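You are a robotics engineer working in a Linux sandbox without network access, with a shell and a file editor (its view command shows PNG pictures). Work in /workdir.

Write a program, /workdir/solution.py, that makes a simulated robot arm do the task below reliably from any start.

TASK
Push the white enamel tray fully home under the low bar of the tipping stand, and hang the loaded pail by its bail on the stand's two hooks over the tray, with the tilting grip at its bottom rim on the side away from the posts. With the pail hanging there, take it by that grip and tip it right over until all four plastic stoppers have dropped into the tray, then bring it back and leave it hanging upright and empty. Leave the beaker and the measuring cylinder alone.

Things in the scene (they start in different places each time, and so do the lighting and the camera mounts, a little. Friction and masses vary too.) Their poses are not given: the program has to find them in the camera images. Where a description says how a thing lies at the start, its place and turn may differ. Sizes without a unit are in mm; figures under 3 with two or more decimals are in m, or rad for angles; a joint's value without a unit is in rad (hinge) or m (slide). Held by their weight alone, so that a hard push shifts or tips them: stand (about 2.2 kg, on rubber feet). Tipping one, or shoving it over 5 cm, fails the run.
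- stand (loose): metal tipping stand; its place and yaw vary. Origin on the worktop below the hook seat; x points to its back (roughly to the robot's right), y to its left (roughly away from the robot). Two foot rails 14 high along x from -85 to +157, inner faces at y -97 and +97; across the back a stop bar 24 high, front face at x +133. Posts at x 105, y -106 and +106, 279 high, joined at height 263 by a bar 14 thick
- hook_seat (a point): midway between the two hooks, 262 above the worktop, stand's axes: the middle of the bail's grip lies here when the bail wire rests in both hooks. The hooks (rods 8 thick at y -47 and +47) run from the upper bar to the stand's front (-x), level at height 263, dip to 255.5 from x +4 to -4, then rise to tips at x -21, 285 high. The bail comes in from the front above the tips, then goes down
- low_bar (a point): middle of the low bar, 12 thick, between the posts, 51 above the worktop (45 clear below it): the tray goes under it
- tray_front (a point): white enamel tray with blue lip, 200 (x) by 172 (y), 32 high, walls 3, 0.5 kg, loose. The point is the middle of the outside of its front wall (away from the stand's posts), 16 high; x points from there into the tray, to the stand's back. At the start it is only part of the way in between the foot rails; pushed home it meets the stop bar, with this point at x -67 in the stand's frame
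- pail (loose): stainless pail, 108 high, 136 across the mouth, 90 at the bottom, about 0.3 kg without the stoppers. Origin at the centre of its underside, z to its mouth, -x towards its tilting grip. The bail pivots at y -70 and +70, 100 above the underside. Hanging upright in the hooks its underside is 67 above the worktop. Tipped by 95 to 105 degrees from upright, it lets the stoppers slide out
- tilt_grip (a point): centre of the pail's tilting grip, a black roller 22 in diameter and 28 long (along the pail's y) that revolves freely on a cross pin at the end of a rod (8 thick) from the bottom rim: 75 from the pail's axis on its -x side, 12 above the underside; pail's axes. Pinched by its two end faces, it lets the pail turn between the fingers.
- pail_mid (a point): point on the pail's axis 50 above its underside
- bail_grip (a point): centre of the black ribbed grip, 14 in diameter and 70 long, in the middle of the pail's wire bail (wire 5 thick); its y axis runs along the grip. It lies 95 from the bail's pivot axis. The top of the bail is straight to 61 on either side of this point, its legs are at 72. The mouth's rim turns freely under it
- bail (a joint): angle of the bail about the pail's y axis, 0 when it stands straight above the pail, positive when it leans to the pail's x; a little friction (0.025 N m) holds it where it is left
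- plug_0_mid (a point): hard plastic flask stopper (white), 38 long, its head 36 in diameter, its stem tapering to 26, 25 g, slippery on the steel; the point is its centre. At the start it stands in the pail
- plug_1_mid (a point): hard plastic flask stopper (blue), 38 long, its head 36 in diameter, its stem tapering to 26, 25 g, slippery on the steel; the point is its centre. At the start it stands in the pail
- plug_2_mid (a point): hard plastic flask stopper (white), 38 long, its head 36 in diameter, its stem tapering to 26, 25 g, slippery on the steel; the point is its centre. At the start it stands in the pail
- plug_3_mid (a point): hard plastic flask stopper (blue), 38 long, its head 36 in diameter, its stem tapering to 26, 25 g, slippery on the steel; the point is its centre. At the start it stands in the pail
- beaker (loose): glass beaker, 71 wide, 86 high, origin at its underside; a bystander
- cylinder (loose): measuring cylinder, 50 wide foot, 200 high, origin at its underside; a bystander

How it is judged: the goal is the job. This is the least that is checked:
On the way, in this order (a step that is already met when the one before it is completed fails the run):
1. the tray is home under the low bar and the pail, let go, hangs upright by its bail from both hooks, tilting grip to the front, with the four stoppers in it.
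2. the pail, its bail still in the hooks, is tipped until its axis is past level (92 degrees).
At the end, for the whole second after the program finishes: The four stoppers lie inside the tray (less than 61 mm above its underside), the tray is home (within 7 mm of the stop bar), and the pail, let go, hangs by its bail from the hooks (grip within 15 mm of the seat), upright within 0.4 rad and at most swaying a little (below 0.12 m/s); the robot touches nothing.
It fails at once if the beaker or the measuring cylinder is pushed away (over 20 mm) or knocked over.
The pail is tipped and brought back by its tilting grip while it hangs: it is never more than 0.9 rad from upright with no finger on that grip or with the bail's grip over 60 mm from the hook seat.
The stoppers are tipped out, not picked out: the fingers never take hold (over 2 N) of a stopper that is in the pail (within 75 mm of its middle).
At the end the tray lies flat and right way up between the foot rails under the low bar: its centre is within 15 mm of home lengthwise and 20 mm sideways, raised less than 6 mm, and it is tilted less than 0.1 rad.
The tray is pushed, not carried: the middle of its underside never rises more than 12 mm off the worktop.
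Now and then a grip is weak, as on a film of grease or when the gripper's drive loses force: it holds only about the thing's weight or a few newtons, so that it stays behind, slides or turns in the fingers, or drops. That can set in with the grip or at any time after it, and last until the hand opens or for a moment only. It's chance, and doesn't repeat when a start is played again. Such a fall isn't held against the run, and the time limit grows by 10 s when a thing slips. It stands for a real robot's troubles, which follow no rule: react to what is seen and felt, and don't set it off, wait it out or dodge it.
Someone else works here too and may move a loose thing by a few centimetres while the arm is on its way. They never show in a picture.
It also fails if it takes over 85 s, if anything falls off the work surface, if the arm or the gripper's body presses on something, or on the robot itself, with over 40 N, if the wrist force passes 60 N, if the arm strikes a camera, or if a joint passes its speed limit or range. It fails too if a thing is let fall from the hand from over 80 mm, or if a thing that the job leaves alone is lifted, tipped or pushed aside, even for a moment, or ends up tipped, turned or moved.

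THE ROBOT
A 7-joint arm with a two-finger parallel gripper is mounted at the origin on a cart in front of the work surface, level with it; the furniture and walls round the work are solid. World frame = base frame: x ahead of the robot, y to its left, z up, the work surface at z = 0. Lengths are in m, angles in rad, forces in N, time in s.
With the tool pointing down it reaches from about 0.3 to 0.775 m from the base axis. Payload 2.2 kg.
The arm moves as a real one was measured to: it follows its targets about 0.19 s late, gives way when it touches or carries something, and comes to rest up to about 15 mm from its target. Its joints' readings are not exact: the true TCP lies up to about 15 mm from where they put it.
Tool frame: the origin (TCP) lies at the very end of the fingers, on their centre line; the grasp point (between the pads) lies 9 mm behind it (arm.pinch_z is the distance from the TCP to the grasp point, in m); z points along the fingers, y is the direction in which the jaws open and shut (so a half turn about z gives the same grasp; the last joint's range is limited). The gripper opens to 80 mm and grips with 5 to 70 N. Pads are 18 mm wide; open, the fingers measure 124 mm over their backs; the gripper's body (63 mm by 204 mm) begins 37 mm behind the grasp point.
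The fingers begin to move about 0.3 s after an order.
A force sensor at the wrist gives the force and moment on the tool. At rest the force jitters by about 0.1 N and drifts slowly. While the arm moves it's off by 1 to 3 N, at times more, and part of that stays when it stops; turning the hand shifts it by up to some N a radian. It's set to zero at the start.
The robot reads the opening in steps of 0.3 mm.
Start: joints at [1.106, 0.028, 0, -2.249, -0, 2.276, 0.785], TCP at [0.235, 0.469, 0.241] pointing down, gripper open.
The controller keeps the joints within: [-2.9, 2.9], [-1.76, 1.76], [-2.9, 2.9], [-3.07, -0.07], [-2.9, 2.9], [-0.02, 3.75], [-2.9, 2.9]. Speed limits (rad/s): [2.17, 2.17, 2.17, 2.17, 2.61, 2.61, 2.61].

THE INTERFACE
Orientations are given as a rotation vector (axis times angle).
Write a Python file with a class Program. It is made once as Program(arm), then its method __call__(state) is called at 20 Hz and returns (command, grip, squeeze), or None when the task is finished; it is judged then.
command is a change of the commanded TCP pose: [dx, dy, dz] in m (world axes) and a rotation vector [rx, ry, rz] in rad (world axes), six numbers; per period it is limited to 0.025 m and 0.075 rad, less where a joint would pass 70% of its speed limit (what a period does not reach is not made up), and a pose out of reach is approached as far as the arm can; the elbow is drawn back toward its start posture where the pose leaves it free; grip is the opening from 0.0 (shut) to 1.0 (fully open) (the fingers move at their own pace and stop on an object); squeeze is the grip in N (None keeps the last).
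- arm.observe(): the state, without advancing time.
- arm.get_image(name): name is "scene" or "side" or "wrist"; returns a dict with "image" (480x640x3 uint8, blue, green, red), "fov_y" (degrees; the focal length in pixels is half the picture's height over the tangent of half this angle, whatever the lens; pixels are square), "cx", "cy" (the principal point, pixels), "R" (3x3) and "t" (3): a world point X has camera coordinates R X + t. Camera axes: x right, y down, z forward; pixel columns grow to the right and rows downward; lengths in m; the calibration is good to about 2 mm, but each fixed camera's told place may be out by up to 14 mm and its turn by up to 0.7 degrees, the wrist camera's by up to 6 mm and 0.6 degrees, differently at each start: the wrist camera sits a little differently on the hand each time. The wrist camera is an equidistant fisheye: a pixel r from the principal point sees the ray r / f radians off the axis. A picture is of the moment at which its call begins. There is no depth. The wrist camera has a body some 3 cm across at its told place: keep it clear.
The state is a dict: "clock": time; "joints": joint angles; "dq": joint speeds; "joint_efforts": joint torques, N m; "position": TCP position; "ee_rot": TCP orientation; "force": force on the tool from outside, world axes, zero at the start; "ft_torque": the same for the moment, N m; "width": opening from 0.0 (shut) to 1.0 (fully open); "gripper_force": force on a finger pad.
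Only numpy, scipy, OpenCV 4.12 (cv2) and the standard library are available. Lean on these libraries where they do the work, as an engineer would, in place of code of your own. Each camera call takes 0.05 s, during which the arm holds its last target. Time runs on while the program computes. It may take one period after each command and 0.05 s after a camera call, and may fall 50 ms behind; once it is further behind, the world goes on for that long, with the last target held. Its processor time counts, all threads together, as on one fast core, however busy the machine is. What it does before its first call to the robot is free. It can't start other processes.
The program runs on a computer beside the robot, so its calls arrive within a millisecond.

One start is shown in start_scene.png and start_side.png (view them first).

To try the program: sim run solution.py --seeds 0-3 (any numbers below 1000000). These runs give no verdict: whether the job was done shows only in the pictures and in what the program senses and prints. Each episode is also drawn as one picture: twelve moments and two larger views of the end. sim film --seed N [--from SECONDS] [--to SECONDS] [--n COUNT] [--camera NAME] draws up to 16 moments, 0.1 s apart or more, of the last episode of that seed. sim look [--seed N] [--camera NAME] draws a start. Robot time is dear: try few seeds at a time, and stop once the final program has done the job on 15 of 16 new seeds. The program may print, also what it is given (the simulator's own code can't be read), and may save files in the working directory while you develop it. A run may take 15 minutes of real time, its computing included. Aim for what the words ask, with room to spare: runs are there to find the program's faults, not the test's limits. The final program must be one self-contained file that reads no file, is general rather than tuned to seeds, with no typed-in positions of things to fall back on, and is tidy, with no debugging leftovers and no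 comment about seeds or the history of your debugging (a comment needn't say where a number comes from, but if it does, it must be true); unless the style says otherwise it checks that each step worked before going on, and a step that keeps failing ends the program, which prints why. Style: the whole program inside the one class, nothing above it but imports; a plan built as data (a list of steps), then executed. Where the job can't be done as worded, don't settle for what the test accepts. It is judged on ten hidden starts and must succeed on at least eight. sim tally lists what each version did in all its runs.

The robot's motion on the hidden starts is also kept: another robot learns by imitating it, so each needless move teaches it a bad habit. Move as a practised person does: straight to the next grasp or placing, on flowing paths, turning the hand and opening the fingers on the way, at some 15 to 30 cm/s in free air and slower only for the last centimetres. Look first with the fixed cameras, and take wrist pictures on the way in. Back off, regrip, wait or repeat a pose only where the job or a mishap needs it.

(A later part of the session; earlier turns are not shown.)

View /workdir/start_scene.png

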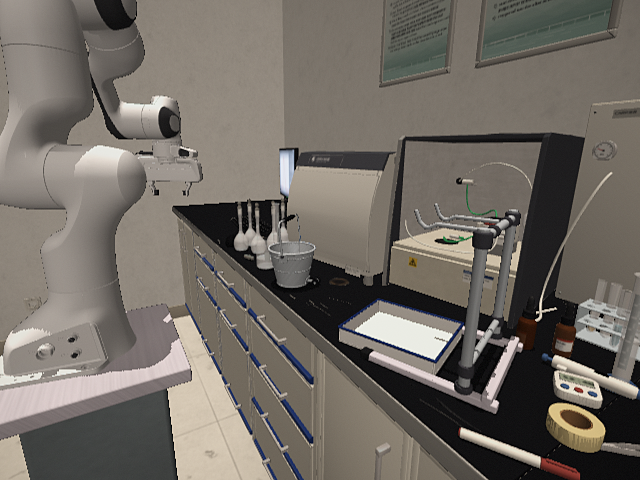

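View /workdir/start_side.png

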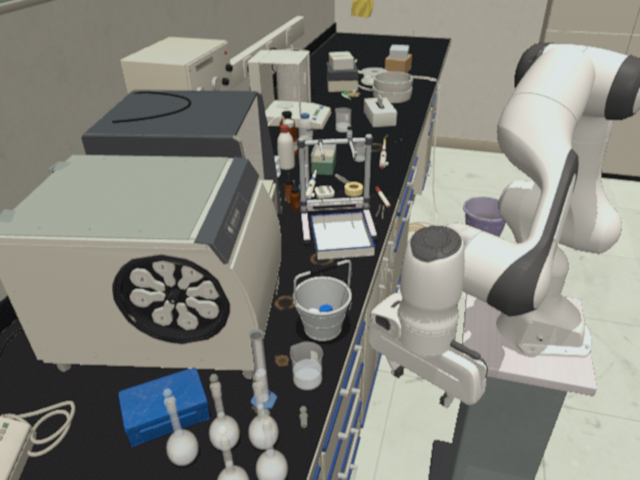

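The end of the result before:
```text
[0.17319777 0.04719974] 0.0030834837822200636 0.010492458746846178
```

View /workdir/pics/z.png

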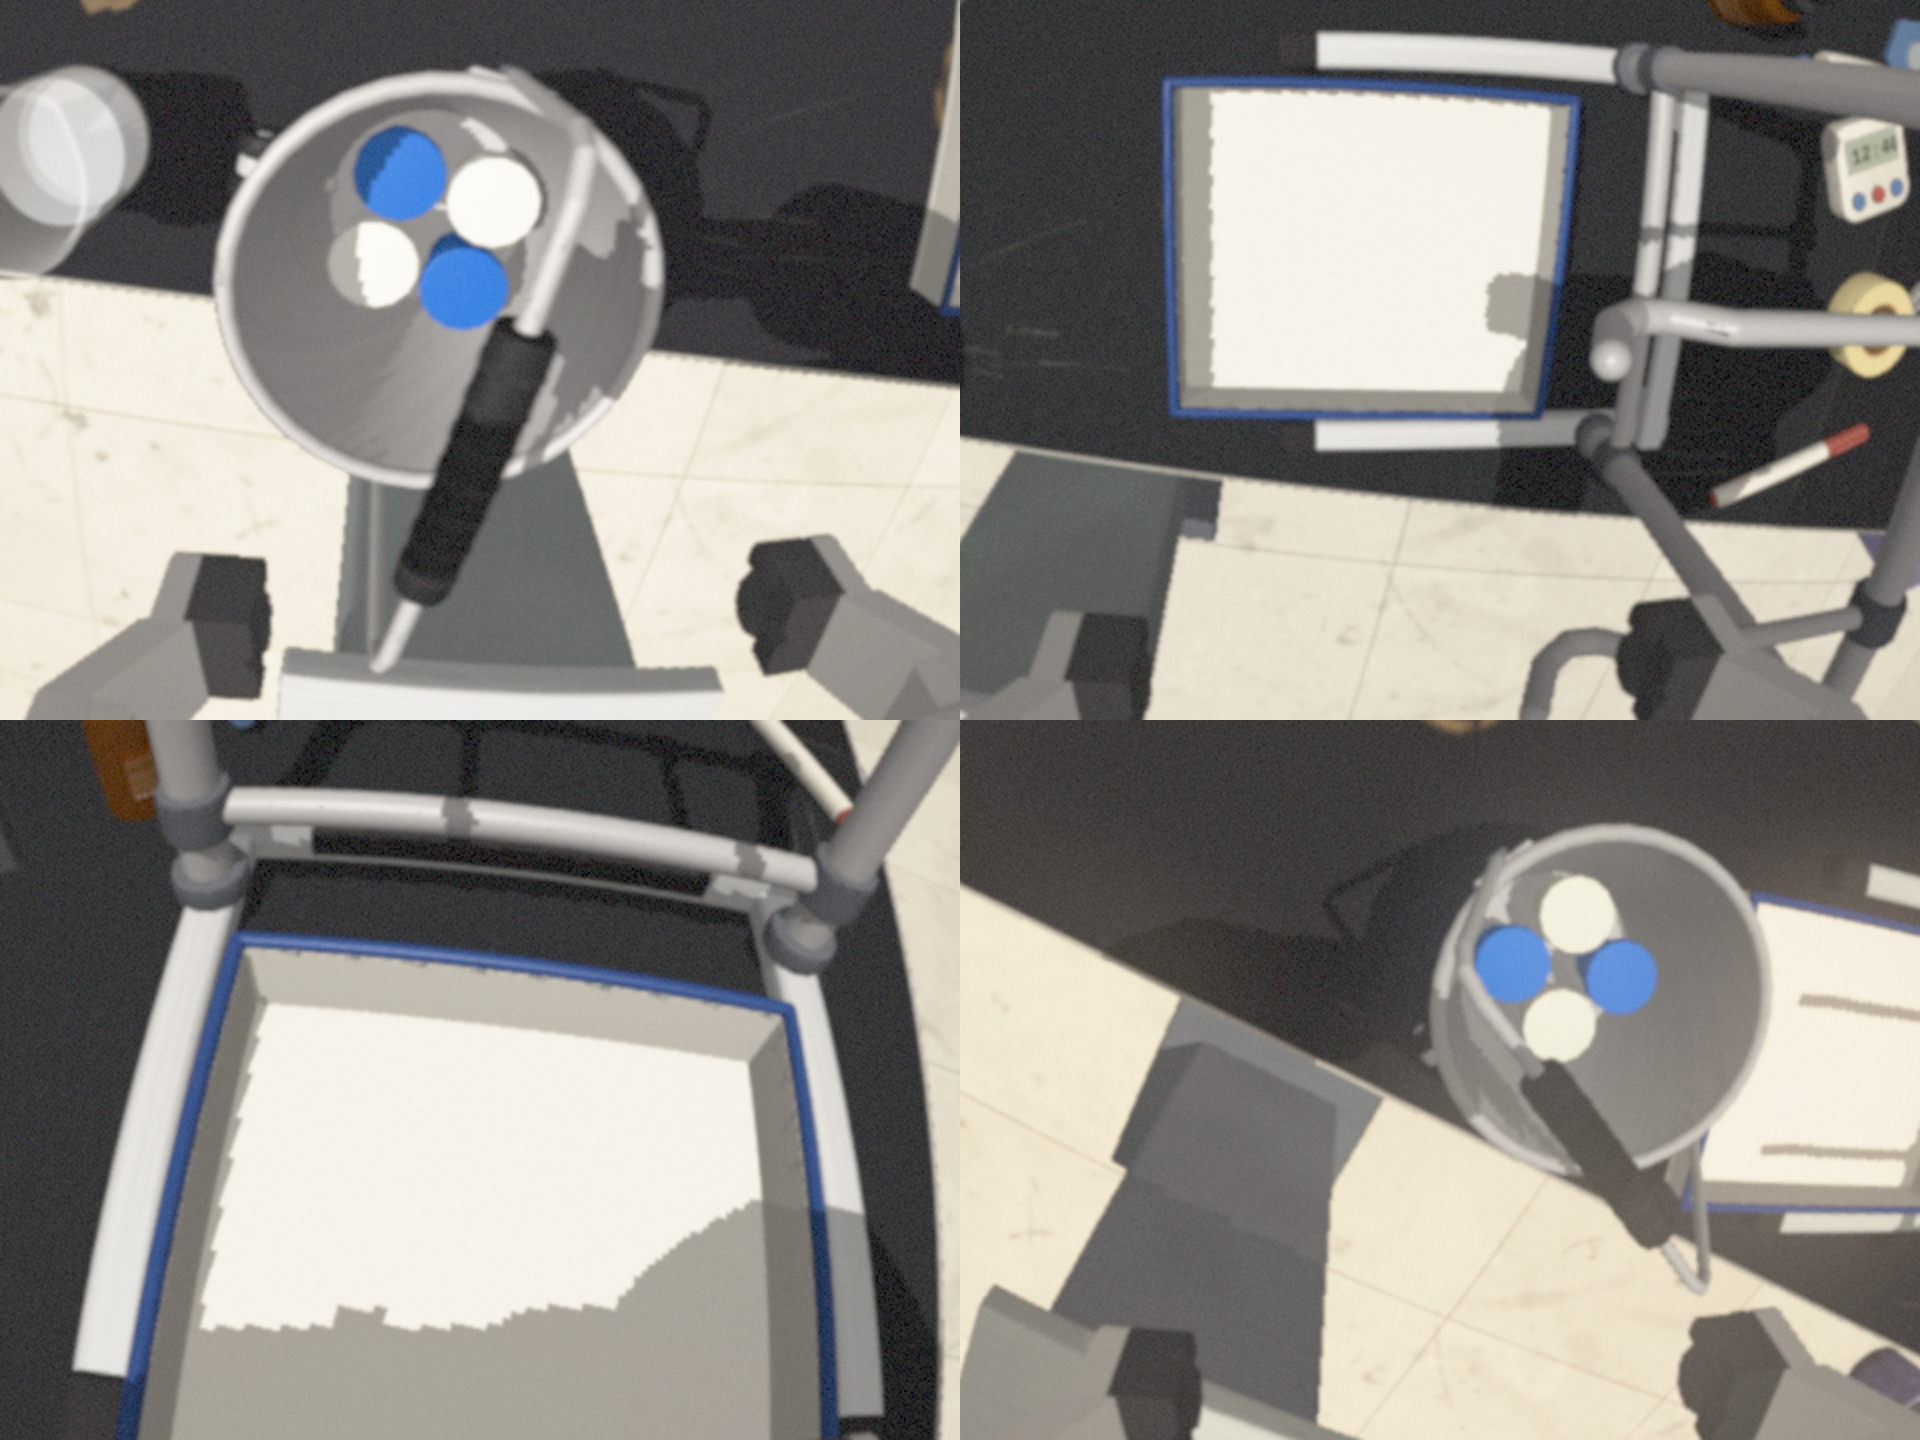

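```bash
cd /workdir; cat > dev/vis.txt <<'E'
    # ------------------------------------------------------------------ geometry
    # A pose is [x, y, z, yaw, roll, tilt], turned about z, then x, then y. A thing's pose has a
    # seventh entry, the tilt of the pail's bail. The pail's origin is on the bail's pivot axis.

    @staticmethod
    def turn(pose, tilt=5):
        """Rotation matrix of a pose, or matrices of a stack of poses."""
        return Rotation.from_euler("ZXY", np.asarray(pose)[..., [3, 4, tilt]]).as_matrix()

    @staticmethod
    def pose_of(place, turn, near_yaw):
        yaw, roll, tilt = Rotation.from_matrix(turn).as_euler("ZXY")
        return np.r_[place, near_yaw + (yaw - near_yaw + np.pi) % (2 * np.pi) - np.pi, roll, tilt]

    def point(self, pose, local, tilt=5):
        """World coordinates of points given in a pose's frame."""
        return np.asarray(local) @ self.turn(pose, tilt).T + pose[:3]

    def local(self, pose, world):
        return (world - pose[:3]) @ self.turn(pose)

    # ------------------------------------------------------------------ outline models
    # An outline is a table of edge samples: place (3), direction (3), shift to the right as the
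    # camera sees it, shade on the left (1 brighter, -1 darker, 0 either), and 1 if on the bail.
    # The sizes written in this part are in mm.

    @staticmethod
    def samples(a, b, step, shift, shade):
        a, b = np.array(a, float), np.array(b, float)
        length = np.linalg.norm(b - a)
        count = max(1, round(length / step))
        rows = np.tile(np.r_[a, (b - a) / length, shift / 1e3, shade, 0], (count, 1))
        rows[:, :3] = (a + np.outer(np.arange(count) + 0.5, b - a) / count) / 1e3
        return rows

    def rod(self, a, b, radius, step, shade=0):
        return np.vstack([self.samples(a, b, step, radius, shade), self.samples(b, a, step, radius, shade)])

    def edge(self, a, b, bright, eye, step, bead=0):
        """An edge that is brighter towards `bright`, on that side of a bead of the given radius."""
        if np.linalg.det([np.subtract(b, a), a - eye, bright]) < 0:
            a, b = b, a
        return self.samples(a, b, step, -bead, 1)

    @staticmethod
    def ring(radius, height, count, shift):
        angle = np.arange(count) * 2 * np.pi / count
        cos, sin, one = np.cos(angle), np.sin(angle), np.ones(count)
        return np.c_[radius * cos / 1e3, radius * sin / 1e3, one * height / 1e3,
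                     -sin, cos, 0 * one, one * shift / 1e3, 0 * one, 0 * one]

    def stand_outline(self, eye):
        parts = [self.rod((105, -85, 263), (105, 85, 263), 7, 20),
                 self.rod((105, -85, 51), (105, 85, 51), 6, 20)]
        for side in (-1, 1):
            hook = [(x, 47 * side, z) for x, z in ((92, 263), (18, 263), (4, 255.5), (-4, 255.5), (-14, 266), (-21, 285))]
            parts += [self.rod(a, b, 4, 14) for a, b in zip(hook, hook[1:])]
            parts += [self.rod((105, 106 * side, 70), (105, 106 * side, 245), 9, 18),
                      self.edge((-65, 99 * side, 14), (-65, 113 * side, 14), (1, 0, 0), eye, 5)]
            for y, outward in ((106 * side - 9, -1), (106 * side + 9, 1)):
                z, bright = (0, (0, 0, 1)) if (eye[1] - y) * outward > 0 else (14, (0, -outward, 0))
                parts.append(self.edge((-63, y, z), (88, y, z), bright, eye, 18))
        return np.vstack(parts)

    def tray_outline(self, eye):
        corners = np.array([(0, -86, 0), (200, -86, 0), (200, 86, 0), (0, 86, 0)], float)
        up, parts = np.array([0, 0, 1.0]), []
        for a, b in zip(corners, np.roll(corners, -1, 0)):
            inward = np.cross(up, b - a) / np.linalg.norm(b - a)
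            lip = 31 * up + 1.5 * inward
            facing = (eye - a) @ inward < 0
            parts.append(self.edge(a + lip, b + lip, -up, eye, 10, 2.4))
            if facing:
                parts += [self.edge(a + lip, b + lip, inward, eye, 14, 2.4), self.edge(a, b, up, eye, 14)]
        return np.vstack(parts)

    def body_outline(self, eye):
        parts = [self.ring(68, 8, 56, 2.6 * np.sign(eye[2] - 8)),
                 self.ring(45, -98, 36, 2.0 * np.sign(eye[2] + 98))]
        tangent = (45 + (eye[2] + 100) * 23 / 108) / np.hypot(eye[0], eye[1])
        if abs(tangent) < 0.95:
            for angle in np.arctan2(eye[1], eye[0]) + np.arccos(tangent) * np.array([-1, 1]):
                out = np.array([np.cos(angle), np.sin(angle), 0])
                parts.append(self.samples(46.3 * out - (0, 0, 94), 66.3 * out, 9, 0, 0))
        return np.vstack(parts)

    def bail_outline(self, _eye):
        parts = [self.rod((0, -33, 95), (0, 33, 95), 7, 6, -1)]
        for side in (-1, 1):
            parts += [self.rod((0, 38 * side, 95), (0, 61 * side, 95), 2.5, 6),
                      self.rod((0, 72 * side, 14), (0, 72 * side, 82), 2.5, 11)]
        rows = np.vstack(parts)
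        rows[:, 8] = 1
        return rows

    def pail_outline(self, eye):
        return np.vstack([self.body_outline(eye), self.bail_outline(eye)])

    def hanging_outline(self, eye):
        """The pail with its tilting grip, which shows only against a light background."""
        return np.vstack([self.pail_outline(eye)] + [
            self.rod((-75, 5 * side, -88), (-75, 13 * side, -88), 11, 2, -1) for side in (-1, 1)])

    def pads_outline(self, eye):
        """The black pads of the open fingers, in the hand's frame."""
        parts = []
        for s in (-1, 1):
            parts += [self.edge((8.5, 42 * s, -6.3), (8.5, 48 * s, -6.3), (1, 0, 0), eye, 1),
                      self.edge((8.5, 49 * s, -5), (8.5, 49 * s, 7), (0, s, 0), eye, 1.5),
                      self.edge((7, 48.3 * s, 8.7), (-7, 48.3 * s, 8.7), (0, s, 0), eye, 1.5),
                      self.edge((-8.5, 42 * s, 8.7), (-8.5, 47 * s, 8.7), (-1, 0, 0), eye, 1)]
        return np.vstack(parts)

    # ------------------------------------------------------------------ pictures

    def take(self, name):
        """A picture with its camera and its brightness gradients; the red plane shows the blue lip best."""
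        shot = self.arm.get_image(name)
        turn = np.array(shot["R"])
        view = SimpleNamespace(image=shot["image"], turn=turn, eye=-turn.T @ shot["t"], wrist=name == "wrist",
                               focal=240 / np.tan(np.radians(shot["fov_y"]) / 2),
                               centre=np.array([shot["cx"], shot["cy"]]), hand=None, maps=None)
        if view.wrist and self.mount is not None:
            hand = turn.T @ self.mount.turn
            view.hand = self.pose_of(view.eye - hand @ self.mount.told, hand, self.goal[3])
            view.eye = view.hand[:3] + hand @ self.mount.true
        view.grey = cv2.GaussianBlur(np.sqrt(view.image[..., 2] * np.float32(255)), (0, 0), 0.8)
        view.slope = cv2.merge(self.gradients(view.grey))
        return view

    @staticmethod
    def gradients(grey):
        return cv2.Sobel(grey, cv2.CV_32F, 1, 0), cv2.Sobel(grey, cv2.CV_32F, 0, 1)

    def distance_maps(self, view):
        """Distance to the nearest edge for 12 directions of brightening, then for 12 of either sense."""
        if view.maps is None:
            gx, gy = self.gradients(cv2.resize(view.grey, (320, 240), interpolation=cv2.INTER_AREA)
                                    if view.wrist else view.grey)
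            v, u = np.nonzero(cv2.Canny(gx.astype(np.int16), gy.astype(np.int16), 20, 45, L2gradient=True))
            sector = np.arctan2(gy[v, u], gx[v, u]) * 6 / np.pi
            maps = []
            for k in range(12):
                clear = np.ones(gx.shape, np.uint8)
                near = np.abs((sector - k + 6) % 12 - 6) < 0.9
                clear[v[near], u[near]] = 0
                maps.append(cv2.distanceTransform(clear, cv2.DIST_L1, 3, dstType=cv2.CV_8U))
            view.maps = np.array(maps + [np.minimum(maps[k], maps[k - 6]) for k in range(12)])
        return view.maps

    @staticmethod
    def pixels(view, x, y, z):
        """Pixel column and row of points in camera coordinates."""
        if view.wrist:
            off_axis = np.sqrt(x * x + y * y) + 1e-9
            scale = np.arctan2(off_axis, z) / off_axis
        else:
            scale = 1 / np.maximum(z, 1e-3)
        scale *= float(view.focal)
        return x * scale + float(view.centre[0]), y * scale + float(view.centre[1])

    def project(self, view, world):
        return self.pixels(view, *view.turn @ (world - view.eye).T)

    def draw(self, view, rows, poses, kind=np.float64):
        """Pixels (u, v) and left normals (nu, nv) of an outline, one line of them for each pose."""
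        poses = np.atleast_2d(poses)
        turns = np.concatenate([view.turn @ self.turn(poses, k) for k in (5, 6)], 2).astype(kind)
        turns = np.ascontiguousarray(turns.transpose(1, 0, 2))
        on_bail = rows[:, 8:]
        place, along = (turns @ np.c_[w * (1 - on_bail), w * on_bail].T.astype(kind)
                        for w in (rows[:, :3], rows[:, 3:6]))
        place += (view.turn @ (poses[:, :3] - view.eye).T).astype(kind)[..., None]
        right = np.array([place[i - 2] * along[i - 1] - place[i - 1] * along[i - 2] for i in range(3)])
        place += right * (rows[:, 6].astype(kind) / np.sqrt((right * right).sum(0) + 1e-12))
        u, v = self.pixels(view, *place)
        du, dv = self.pixels(view, *(place + 1e-3 * along))
        du, dv = du - u, dv - v
        length = np.sqrt(du * du + dv * dv) + 1e-9
        return u, v, dv / length, -du / length

    def behind_pail(self, pail, rays, margin):
        x, y, z = np.moveaxis(self.local(pail, rays), -1, 0)
        return ((z > -100e-3) & (z < 7e-3) & (np.hypot(x, y) < 0.0663 + 0.213 * z + margin)).any(-1)

    def in_sight(self, view, world, name, pose):
        """Which points of the named thing are in the picture and not behind the pail, tray or hand."""
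        u, v = self.project(view, world)
        seen = (u > 6) & (u < 634) & (v > 6) & (v < 474)
        if name == "pads":
            return seen
        sight = view.eye - world
        reach = np.linalg.norm(sight, axis=1)[:, None]
        rays = world[:, None] + sight[:, None] * np.minimum(np.geomspace(0.005, 0.45, 28) / reach, 1)[..., None]
        if name == "pail":
            seen &= ~self.behind_pail(pose, rays, -0.002)
        elif "pail" in self.poses:
            seen &= ~self.behind_pail(self.poses["pail"], rays, 0.005)
        if name == "stand" and "tray" in self.poses:
            inside = np.abs(self.local(self.poses["tray"], rays) - (0.1, 0, 0.015)) < (0.102, 0.088, 0.02)
            seen &= ~inside.all(-1).any(-1)
        if view.hand is not None:
            eye, far = self.local(view.hand, view.eye), self.local(view.hand, world)
            _, y, z = (eye + (far - eye) * (eye[0] / np.maximum(eye[0] - far[:, :1], 1e-3))).T
            beside = np.abs(y) - self.opening / 2
            finger = (z > -0.021) & (beside > -0.005) & (beside < 0.016 + 0.7 * np.maximum(z + 0.009, 0))
            seen &= ~((far[:, 0] < 0.01) & (finger | (z > 0.021)))
        return seen

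    def outline(self, view, name, model, pose):
        """The part of a model's outline that the camera can see at this pose."""
        rows = model(1e3 * self.local(pose, view.eye))
        world = np.where(rows[:, 8:] > 0, self.point(pose, rows[:, :3], 6), self.point(pose, rows[:, :3]))
        return rows[self.in_sight(view, world, name, pose)]

    # ------------------------------------------------------------------ matching outlines

    def search(self, view, rows, pose, span, count):
        """Best pose within pose +- span and its mean edge distance, by a random search that closes in."""
        maps = self.distance_maps(view)
        zoom = maps.shape[2] / 640
        rows = rows[np.linspace(0, len(rows) - 1, min(len(rows), 90)).astype(int)]
        span = np.array(span, float)
        tries = pose + span * self.random.uniform(-1, 1, (count, 7))
        tries[0] = pose
        step = span * 2 / count ** (1 / max(2, min(4, np.count_nonzero(span))))
        for _ in range(4):
            u, v, nu, nv = self.draw(view, rows, tries, np.float32)
            sector = np.arctan2(nv, nu) * np.float32(6 / np.pi) + np.float32(12.5 + 6 * (rows[:, 7] < 0))
            distance = maps[sector.astype(int) % 12 + 12 * (rows[:, 7] == 0),
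                            ((v + 0.5) * zoom).astype(int).clip(0, maps.shape[1] - 1),
                            ((u + 0.5) * zoom).astype(int).clip(0, maps.shape[2] - 1)]
            cost = np.minimum(distance, 7).mean(1)
            best = tries[np.argsort(cost)[:10]]
            tries = np.vstack([best, np.repeat(best, 14, 0) + step * self.random.normal(size=(140, 7))])
            step = step * 0.5
        return best[0], cost.min()

    def refine(self, view, rows, pose, prior, spread):
        """Least-squares fit to the nearest edges. Returns the pose and which samples lie on an edge."""
        weight = 1 / np.maximum(spread, 1e-6)
        nudges = np.vstack([np.zeros(7), 1e-5 * np.eye(7)])
        for window in (8, 6, 4, 3, 2) if view.wrist else (3, 2, 2):
            u, v, nu, nv = self.draw(view, rows, pose + nudges)
            offsets = np.arange(-window - 1, window + 2)
            nu, nv = nu[0, :, None], nv[0, :, None]
            slope = cv2.remap(view.slope, np.float32(u[0, :, None] + nu * offsets),
                              np.float32(v[0, :, None] + nv * offsets), cv2.INTER_LINEAR)
            across, along = slope[..., 0] * nu + slope[..., 1] * nv, slope[..., 0] * nv - slope[..., 1] * nu
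            across = np.where(rows[:, 7:8] == 0, np.abs(across), across * rows[:, 7:8])
            before, at, after = across[:, :-2], across[:, 1:-1], across[:, 2:]
            peak = (at >= before) & (at > after) & (at > 14) & (at > 2 * np.abs(along[:, 1:-1]))
            merit = peak * np.sqrt(np.abs(at)) * np.exp(-(offsets[1:-1] / window) ** 2)
            pick = np.arange(len(rows)), merit.argmax(1)
            found = peak[pick]
            miss = offsets[1:-1][pick[1]] + (after - before)[pick] / (2 * np.maximum((2 * at - before - after)[pick], 1e-3))
            jacobian = ((u[1:] - u[0]).T * nu + (v[1:] - v[0]).T * nv) / 1e-5
            change = np.zeros(7)
            for _ in range(3):
                trust = 0.2 * found / (1 + ((miss - jacobian @ change) / (0.35 * window)) ** 2) ** 2
                change = np.linalg.solve(jacobian.T * trust @ jacobian + np.diag(weight ** 2),
                                         jacobian.T @ (trust * miss) + weight ** 2 * (prior - pose))
            pose = pose + change
        return pose, found & (np.abs(miss - jacobian @ change) < 1.5)

    def match(self, view, name, model, pose, span, spread, count=400):
        """Find a thing near a pose. Returns its pose and the share of its outline found."""
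        rows = self.outline(view, name, model, pose)
        if len(rows) < 30:
            return pose, 0.0
        rough = self.search(view, rows, pose, span, count)[0] if np.any(span) else pose
        rows = self.outline(view, name, model, rough)
        if len(rows) < 30:
            return pose, 0.0
        fitted, on_edge = self.refine(view, rows, rough, np.where(np.greater(span, spread), rough, pose), spread)
        return fitted, on_edge.mean()

    def calibrate_wrist(self):
        """Find where the wrist camera really sits, from where it sees the finger pads."""
        hand = self.hand
        view = self.take("wrist")
        told = self.local(hand, view.eye)
        pads, share = self.match(view, "pads", self.pads_outline, np.r_[hand, 0],
                                 [0.008] * 3 + [0] * 4, [0.005] * 3 + [0] * 4, 1500)
        self.mount = SimpleNamespace(turn=view.turn @ self.turn(hand), told=told,
                                     true=told - (share > 0.4) * self.local(hand, pads[:3]))
        return share

    def locate(self, views, name, model, pose, span, count):
        """A thing's pose in each fixed camera (their told places differ), and the mean edge distance."""
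        def scan(view, start, reach, tries):
            rows = model(1e3 * self.local(start, view.eye))
            return self.search(view, rows, start, reach, tries)

        near = np.minimum(span, [0.035, 0.035, 0, 0.1, 0, 0, 0])
        options = []
        for first in views:
            start = scan(first, pose, span, count)[0]
            found = [scan(view, start, near * (0.4 if view is first else 1), 250) for view in views]
            options.append(([p for p, _ in found], np.mean([cost for _, cost in found])))
            if max(cost for _, cost in found) < 1.3:
                break
        return min(options, key=lambda option: option[1])

    def grip_evidence(self, view, pail):
        """How much more the tilting grip's bright rod shows on the pail's -x side than on its +x side."""
        size = 2 * round(0.008 * view.focal / np.linalg.norm(pail[:3] - view.eye)) + 3
        score = 0.0
        for side in (-1, 1):
            rod = self.point(pail, [(side * x, 0, -0.088) for x in np.arange(0.052, 0.088, 0.004)])
            sight = (view.eye - rod) / np.linalg.norm(view.eye - rod, axis=1)[:, None]
            rays = rod[:, None] + sight[:, None] * np.arange(-0.1, 0.2, 0.006)[:, None]
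            clear = self.in_sight(view, rod, "pail", pail) & ~self.behind_pail(pail, rays, 0.005)
            for u, v in np.transpose(self.project(view, rod[clear])) if clear.any() else ():
                patch = cv2.getRectSubPix(view.grey, (2 * size + 1, 2 * size + 1), (u, v))
                thin = cv2.morphologyEx(patch, cv2.MORPH_TOPHAT, np.ones((size, size), np.uint8))
                middle = slice(size - size // 4, size + size // 4 + 1)
                score -= side * (min(thin[middle, middle].max(), 70) - 30) / 40
        return score

    def locate_pail(self, views):
        """The pail standing on the worktop: first its body, then its bail, then which way it faces."""
        bodies, cost = self.locate(views, "pail", self.body_outline, np.r_[self.BENCH[0], 0.1, np.zeros(4)],
                                   np.r_[self.BENCH[1], np.zeros(5)], 2500)
        bodies = [self.match(view, "pail", self.body_outline, body, 0, [0.01, 0.01, 0.005, 0, 0, 0, 0])[0]
                  for view, body in zip(views, bodies)]
        yaw, lean = np.meshgrid(np.arange(0, np.pi, 0.07), np.arange(-1.0, 1.01, 0.05))
        turns = np.zeros((yaw.size, 7))
        turns[:, 3], turns[:, 6] = yaw.ravel(), lean.ravel()
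        misfit = sum(self.edge_distance(view, self.bail_outline(None), body + turns) for view, body in zip(views, bodies))
        bodies = [body + turns[misfit.argmin()] for body in bodies]
        evidence = [self.grip_evidence(view, body) for view, body in zip(views, bodies)]
        return bodies, cost, misfit.min() / 2, evidence
E
python3 - <<'E'
s=open('/workdir/dev/vis.txt').read()
a=s.index("    def search(self");b=s.index("    def refine(self")
s=s[:a]+'''    def edge_distance(self, view, rows, poses):
        """Mean distance from an outline to edges that run the same way, for each pose."""
        maps = self.distance_maps(view)
        zoom = maps.shape[2] / 640
        u, v, nu, nv = self.draw(view, rows, poses, np.float32)
        sector = np.arctan2(nv, nu) * np.float32(6 / np.pi) + np.float32(12.5 + 6 * (rows[:, 7] < 0))
        distance = maps[sector.astype(int) % 12 + 12 * (rows[:, 7] == 0),
                        ((v + 0.5) * zoom).astype(int).clip(0, maps.shape[1] - 1),
                        ((u + 0.5) * zoom).astype(int).clip(0, maps.shape[2] - 1)]
        return np.minimum(distance, 7).mean(1)

    def search(self, view, rows, pose, span, count):
        """Best pose within pose +- span and its edge distance, by a random search that closes in."""
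        rows = rows[np.linspace(0, len(rows) - 1, min(len(rows), 90)).astype(int)]
        span = np.array(span, float)
        tries = pose + span * self.random.uniform(-1, 1, (count, 7))
        tries[0] = pose
        step = span * 1.5 / count ** (1 / np.clip(np.count_nonzero(span), 2, 4))
        for _ in range(4):
            cost = self.edge_distance(view, rows, tries)
            best = tries[np.argsort(cost)[:10]]
            tries = np.vstack([best, np.repeat(best, 14, 0) + step * self.random.normal(size=(140, 7))])
            step = step * 0.6
        return best[0], cost.min()

'''+s[b:]
open('/workdir/dev/vis.txt','w').write(s)
E
cat > dev/vt.py <<'E'
import pickle,glob,cv2,numpy as np,time
from types import SimpleNamespace
from scipy.spatial.transform import Rotation
cv2.setNumThreads(0)
np.set_printoptions(precision=3,suppress=True,linewidth=170)
exec("class V:\n    BENCH=((.55,-.05),(.2,.4))\n"+open('/workdir/dev/vis.txt').read())
def mk(st):
    s=V();s.random=np.random.default_rng(0);s.mount=None;s.poses={};s.opening=.08
    R=Rotation.from_rotvec(st['ee_rot']).as_matrix();s.hand=s.pose_of(st['position']-.0088*R[:,2],R*[1,-1,-1],0);s.goal=s.hand;return s
def over(s,v,items,k=2):
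    im=cv2.resize((255*(v.image/255.)**.7).astype(np.uint8),None,fx=k,fy=k,interpolation=cv2.INTER_CUBIC)
    for name,model,p in items:
        rows=s.outline(v,name,model,p)
        if len(rows)==0: continue
        u,w,_,_=s.draw(v,rows,p)
        for a,b in zip(u[0],w[0]): cv2.circle(im,(int((a+.5)*k),int((b+.5)*k)),1,dict(stand=(0,0,255),tray=(0,255,0),pail=(255,0,255),pads=(0,0,255))[name],-1)
    return im
def tile(ims,n):
    ims=list(ims)
    while len(ims)%n: ims.append(ims[0]*0)
    return np.vstack([np.hstack(ims[i:i+n]) for i in range(0,len(ims),n)])
if __name__=='__main__':
  out=[];M=[]
  for i,f in enumerate(sorted(glob.glob('/workdir/data/cap_*.pkl'))):
    d=pickle.load(open(f,'rb'));s=mk(d['state']);s.arm=SimpleNamespace(get_image=lambda n:d[n])
    t0=time.process_time();sh=s.calibrate_wrist();t1=time.process_time();M.append(s.mount.true-s.mount.told)
    vs=[s.take('side'),s.take('scene')]
    st,c=s.locate(vs,'stand',s.stand_outline,np.r_[s.BENCH[0],0,-np.pi/2,0,0,0],np.r_[s.BENCH[1],0,.6,0,0,0],5000);t2=time.process_time()
    b,c2,c3,ev=s.locate_pail(vs);t3=time.process_time()
    if sum(ev)<0:
        for p in b:p[3]+=np.pi;p[6]*=-1
    print(i,'%.2f'%sh,M[-1]*1e3,'| %.2f'%c,np.mean(st,0)[[0,1,3]],'| %.2f %.2f'%(c2,c3),np.mean(b,0)[[0,1,2,3,6]],np.round(ev,1),'t %.2f %.2f %.2f'%(t1-t0,t2-t1,t3-t2))
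    for v,p in zip(vs,b):
        im=over(s,v,[('pail',s.bail_outline,p)],3);u,w=s.project(v,s.point(p,[[0,0,0],[-.075,0,-.088]]))
        cv2.circle(im,(int(u[1]*3),int(w[1]*3)),20,(0,255,0),1)
        out.append(cv2.getRectSubPix(im,(240,340),(u[0]*3,w[0]*3)))
  print(np.mean(M,0)*1e3,np.std(M,0)*1e3)
  cv2.imwrite('/workdir/pics/z.png',tile(out,8))
E
python3 dev/vt.py
```

View /workdir/pics/z.png

```text
0 0.79 [ 0.908 -2.948 -0.592] | 1.27 [ 0.578 -0.286 -1.165] | 1.54 1.56 [ 0.519 -0.047  0.1    5.872 -0.35 ] [ -5.5 -12.1] t 0.06 0.95 0.61
1 0.79 [ 1.797  3.184 -1.152] | 1.32 [ 0.601 -0.232 -1.445] | 1.36 1.61 [ 0.503  0.142  0.1    5.102 -0.   ] [-6.  -4.5] t 0.06 1.18 0.59
2 0.84 [3.903 1.78  0.695] | 1.30 [ 0.574 -0.264 -1.419] | 1.26 1.31 [ 0.477  0.131  0.1    4.542 -0.05 ] [-1.3 -2.1] t 0.06 0.90 0.53
3 0.88 [-1.302  1.356 -1.617] | 1.14 [ 0.571 -0.27  -1.278] | 1.35 0.90 [ 0.489  0.139  0.1    1.26  -0.2  ] [3.2 3. ] t 0.06 0.68 0.53
4 0.86 [-4.189  2.538  3.573] | 0.94 [ 0.56  -0.257 -1.348] | 1.31 0.94 [0.45  0.135 0.101 5.382 0.4  ] [-6.9 -8.5] t 0.06 0.51 0.53
5 0.80 [-1.469  2.963 -3.685] | 1.28 [ 0.598 -0.224 -1.332] | 1.30 1.28 [0.531 0.018 0.1   4.962 0.3  ] [-6.  -4.1] t 0.06 0.80 0.56
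6 0.68 [-2.03   1.131  5.427] | 1.08 [ 0.595 -0.295 -1.42 ] | 1.16 1.59 [0.499 0.095 0.1   2.8   0.   ] [5.8 9.9] t 0.06 1.22 0.88
7 0.68 [-1.507 -0.714 -0.827] | 0.99 [ 0.578 -0.255 -1.387] | 1.36 0.94 [ 0.498  0.119  0.101  3.632 -0.1  ] [-13.2  -2.9] t 0.07 0.50 0.75
8 0.77 [ 2.623 -2.634  3.295] | 1.21 [ 0.607 -0.304 -1.408] | 1.38 2.27 [ 0.517  0.138  0.101  5.522 -0.3  ] [-2.5 -9.1] t 0.09 1.22 0.84
9 0.80 [-0.341  3.414 -1.028] | 1.51 [ 0.578 -0.254 -1.43 ] | 1.16 1.36 [0.495 0.1   0.099 3.842 0.2  ] [-11.5  -0.5] t 0.09 1.04 0.85
10 0.82 [ 0.619 -1.155 -1.008] | 1.14 [ 0.593 -0.25  -1.215] | 1.46 1.02 [ 0.46   0.083  0.1    4.822 -0.   ] [-3.4 -2.9] t 0.08 1.30 0.84
11 0.80 [4.112 2.588 1.66 ] | 1.38 [ 0.621 -0.246 -1.415] | 1.38 1.72 [0.498 0.108 0.101 1.33  0.1  ] [4.9 3. ] t 0.08 0.99 0.83
12 0.95 [-2.795  0.766 -2.829] | 0.99 [ 0.564 -0.217 -1.389] | 1.18 1.10 [ 0.502  0.092  0.1    1.33  -0.4  ] [5. 3.] t 0.08 1.55 0.52
13 0.93 [ 1.744  2.664 -0.732] | 1.30 [ 0.623 -0.215 -1.336] | 1.46 1.09 [ 0.528  0.075  0.1    2.31  -0.1  ] [4.2 6.4] t 0.09 0.92 0.84
14 0.75 [-2.019 -4.311 -2.942] | 0.95 [ 0.574 -0.265 -1.441] | 1.17 1.19 [ 0.512  0.112  0.101  2.31  -0.15 ] [ 5.  10.7] t 0.09 0.54 0.51
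15 0.86 [-0.687  3.959 -2.226] | 1.12 [ 0.57  -0.302 -1.306] | 1.41 1.01 [ 0.504 -0.008  0.1    4.892  0.1  ] [-6.  -2.6] t 0.07 2.52 0.84
[-0.04   0.911 -0.249] [2.328 2.451 2.476]
```

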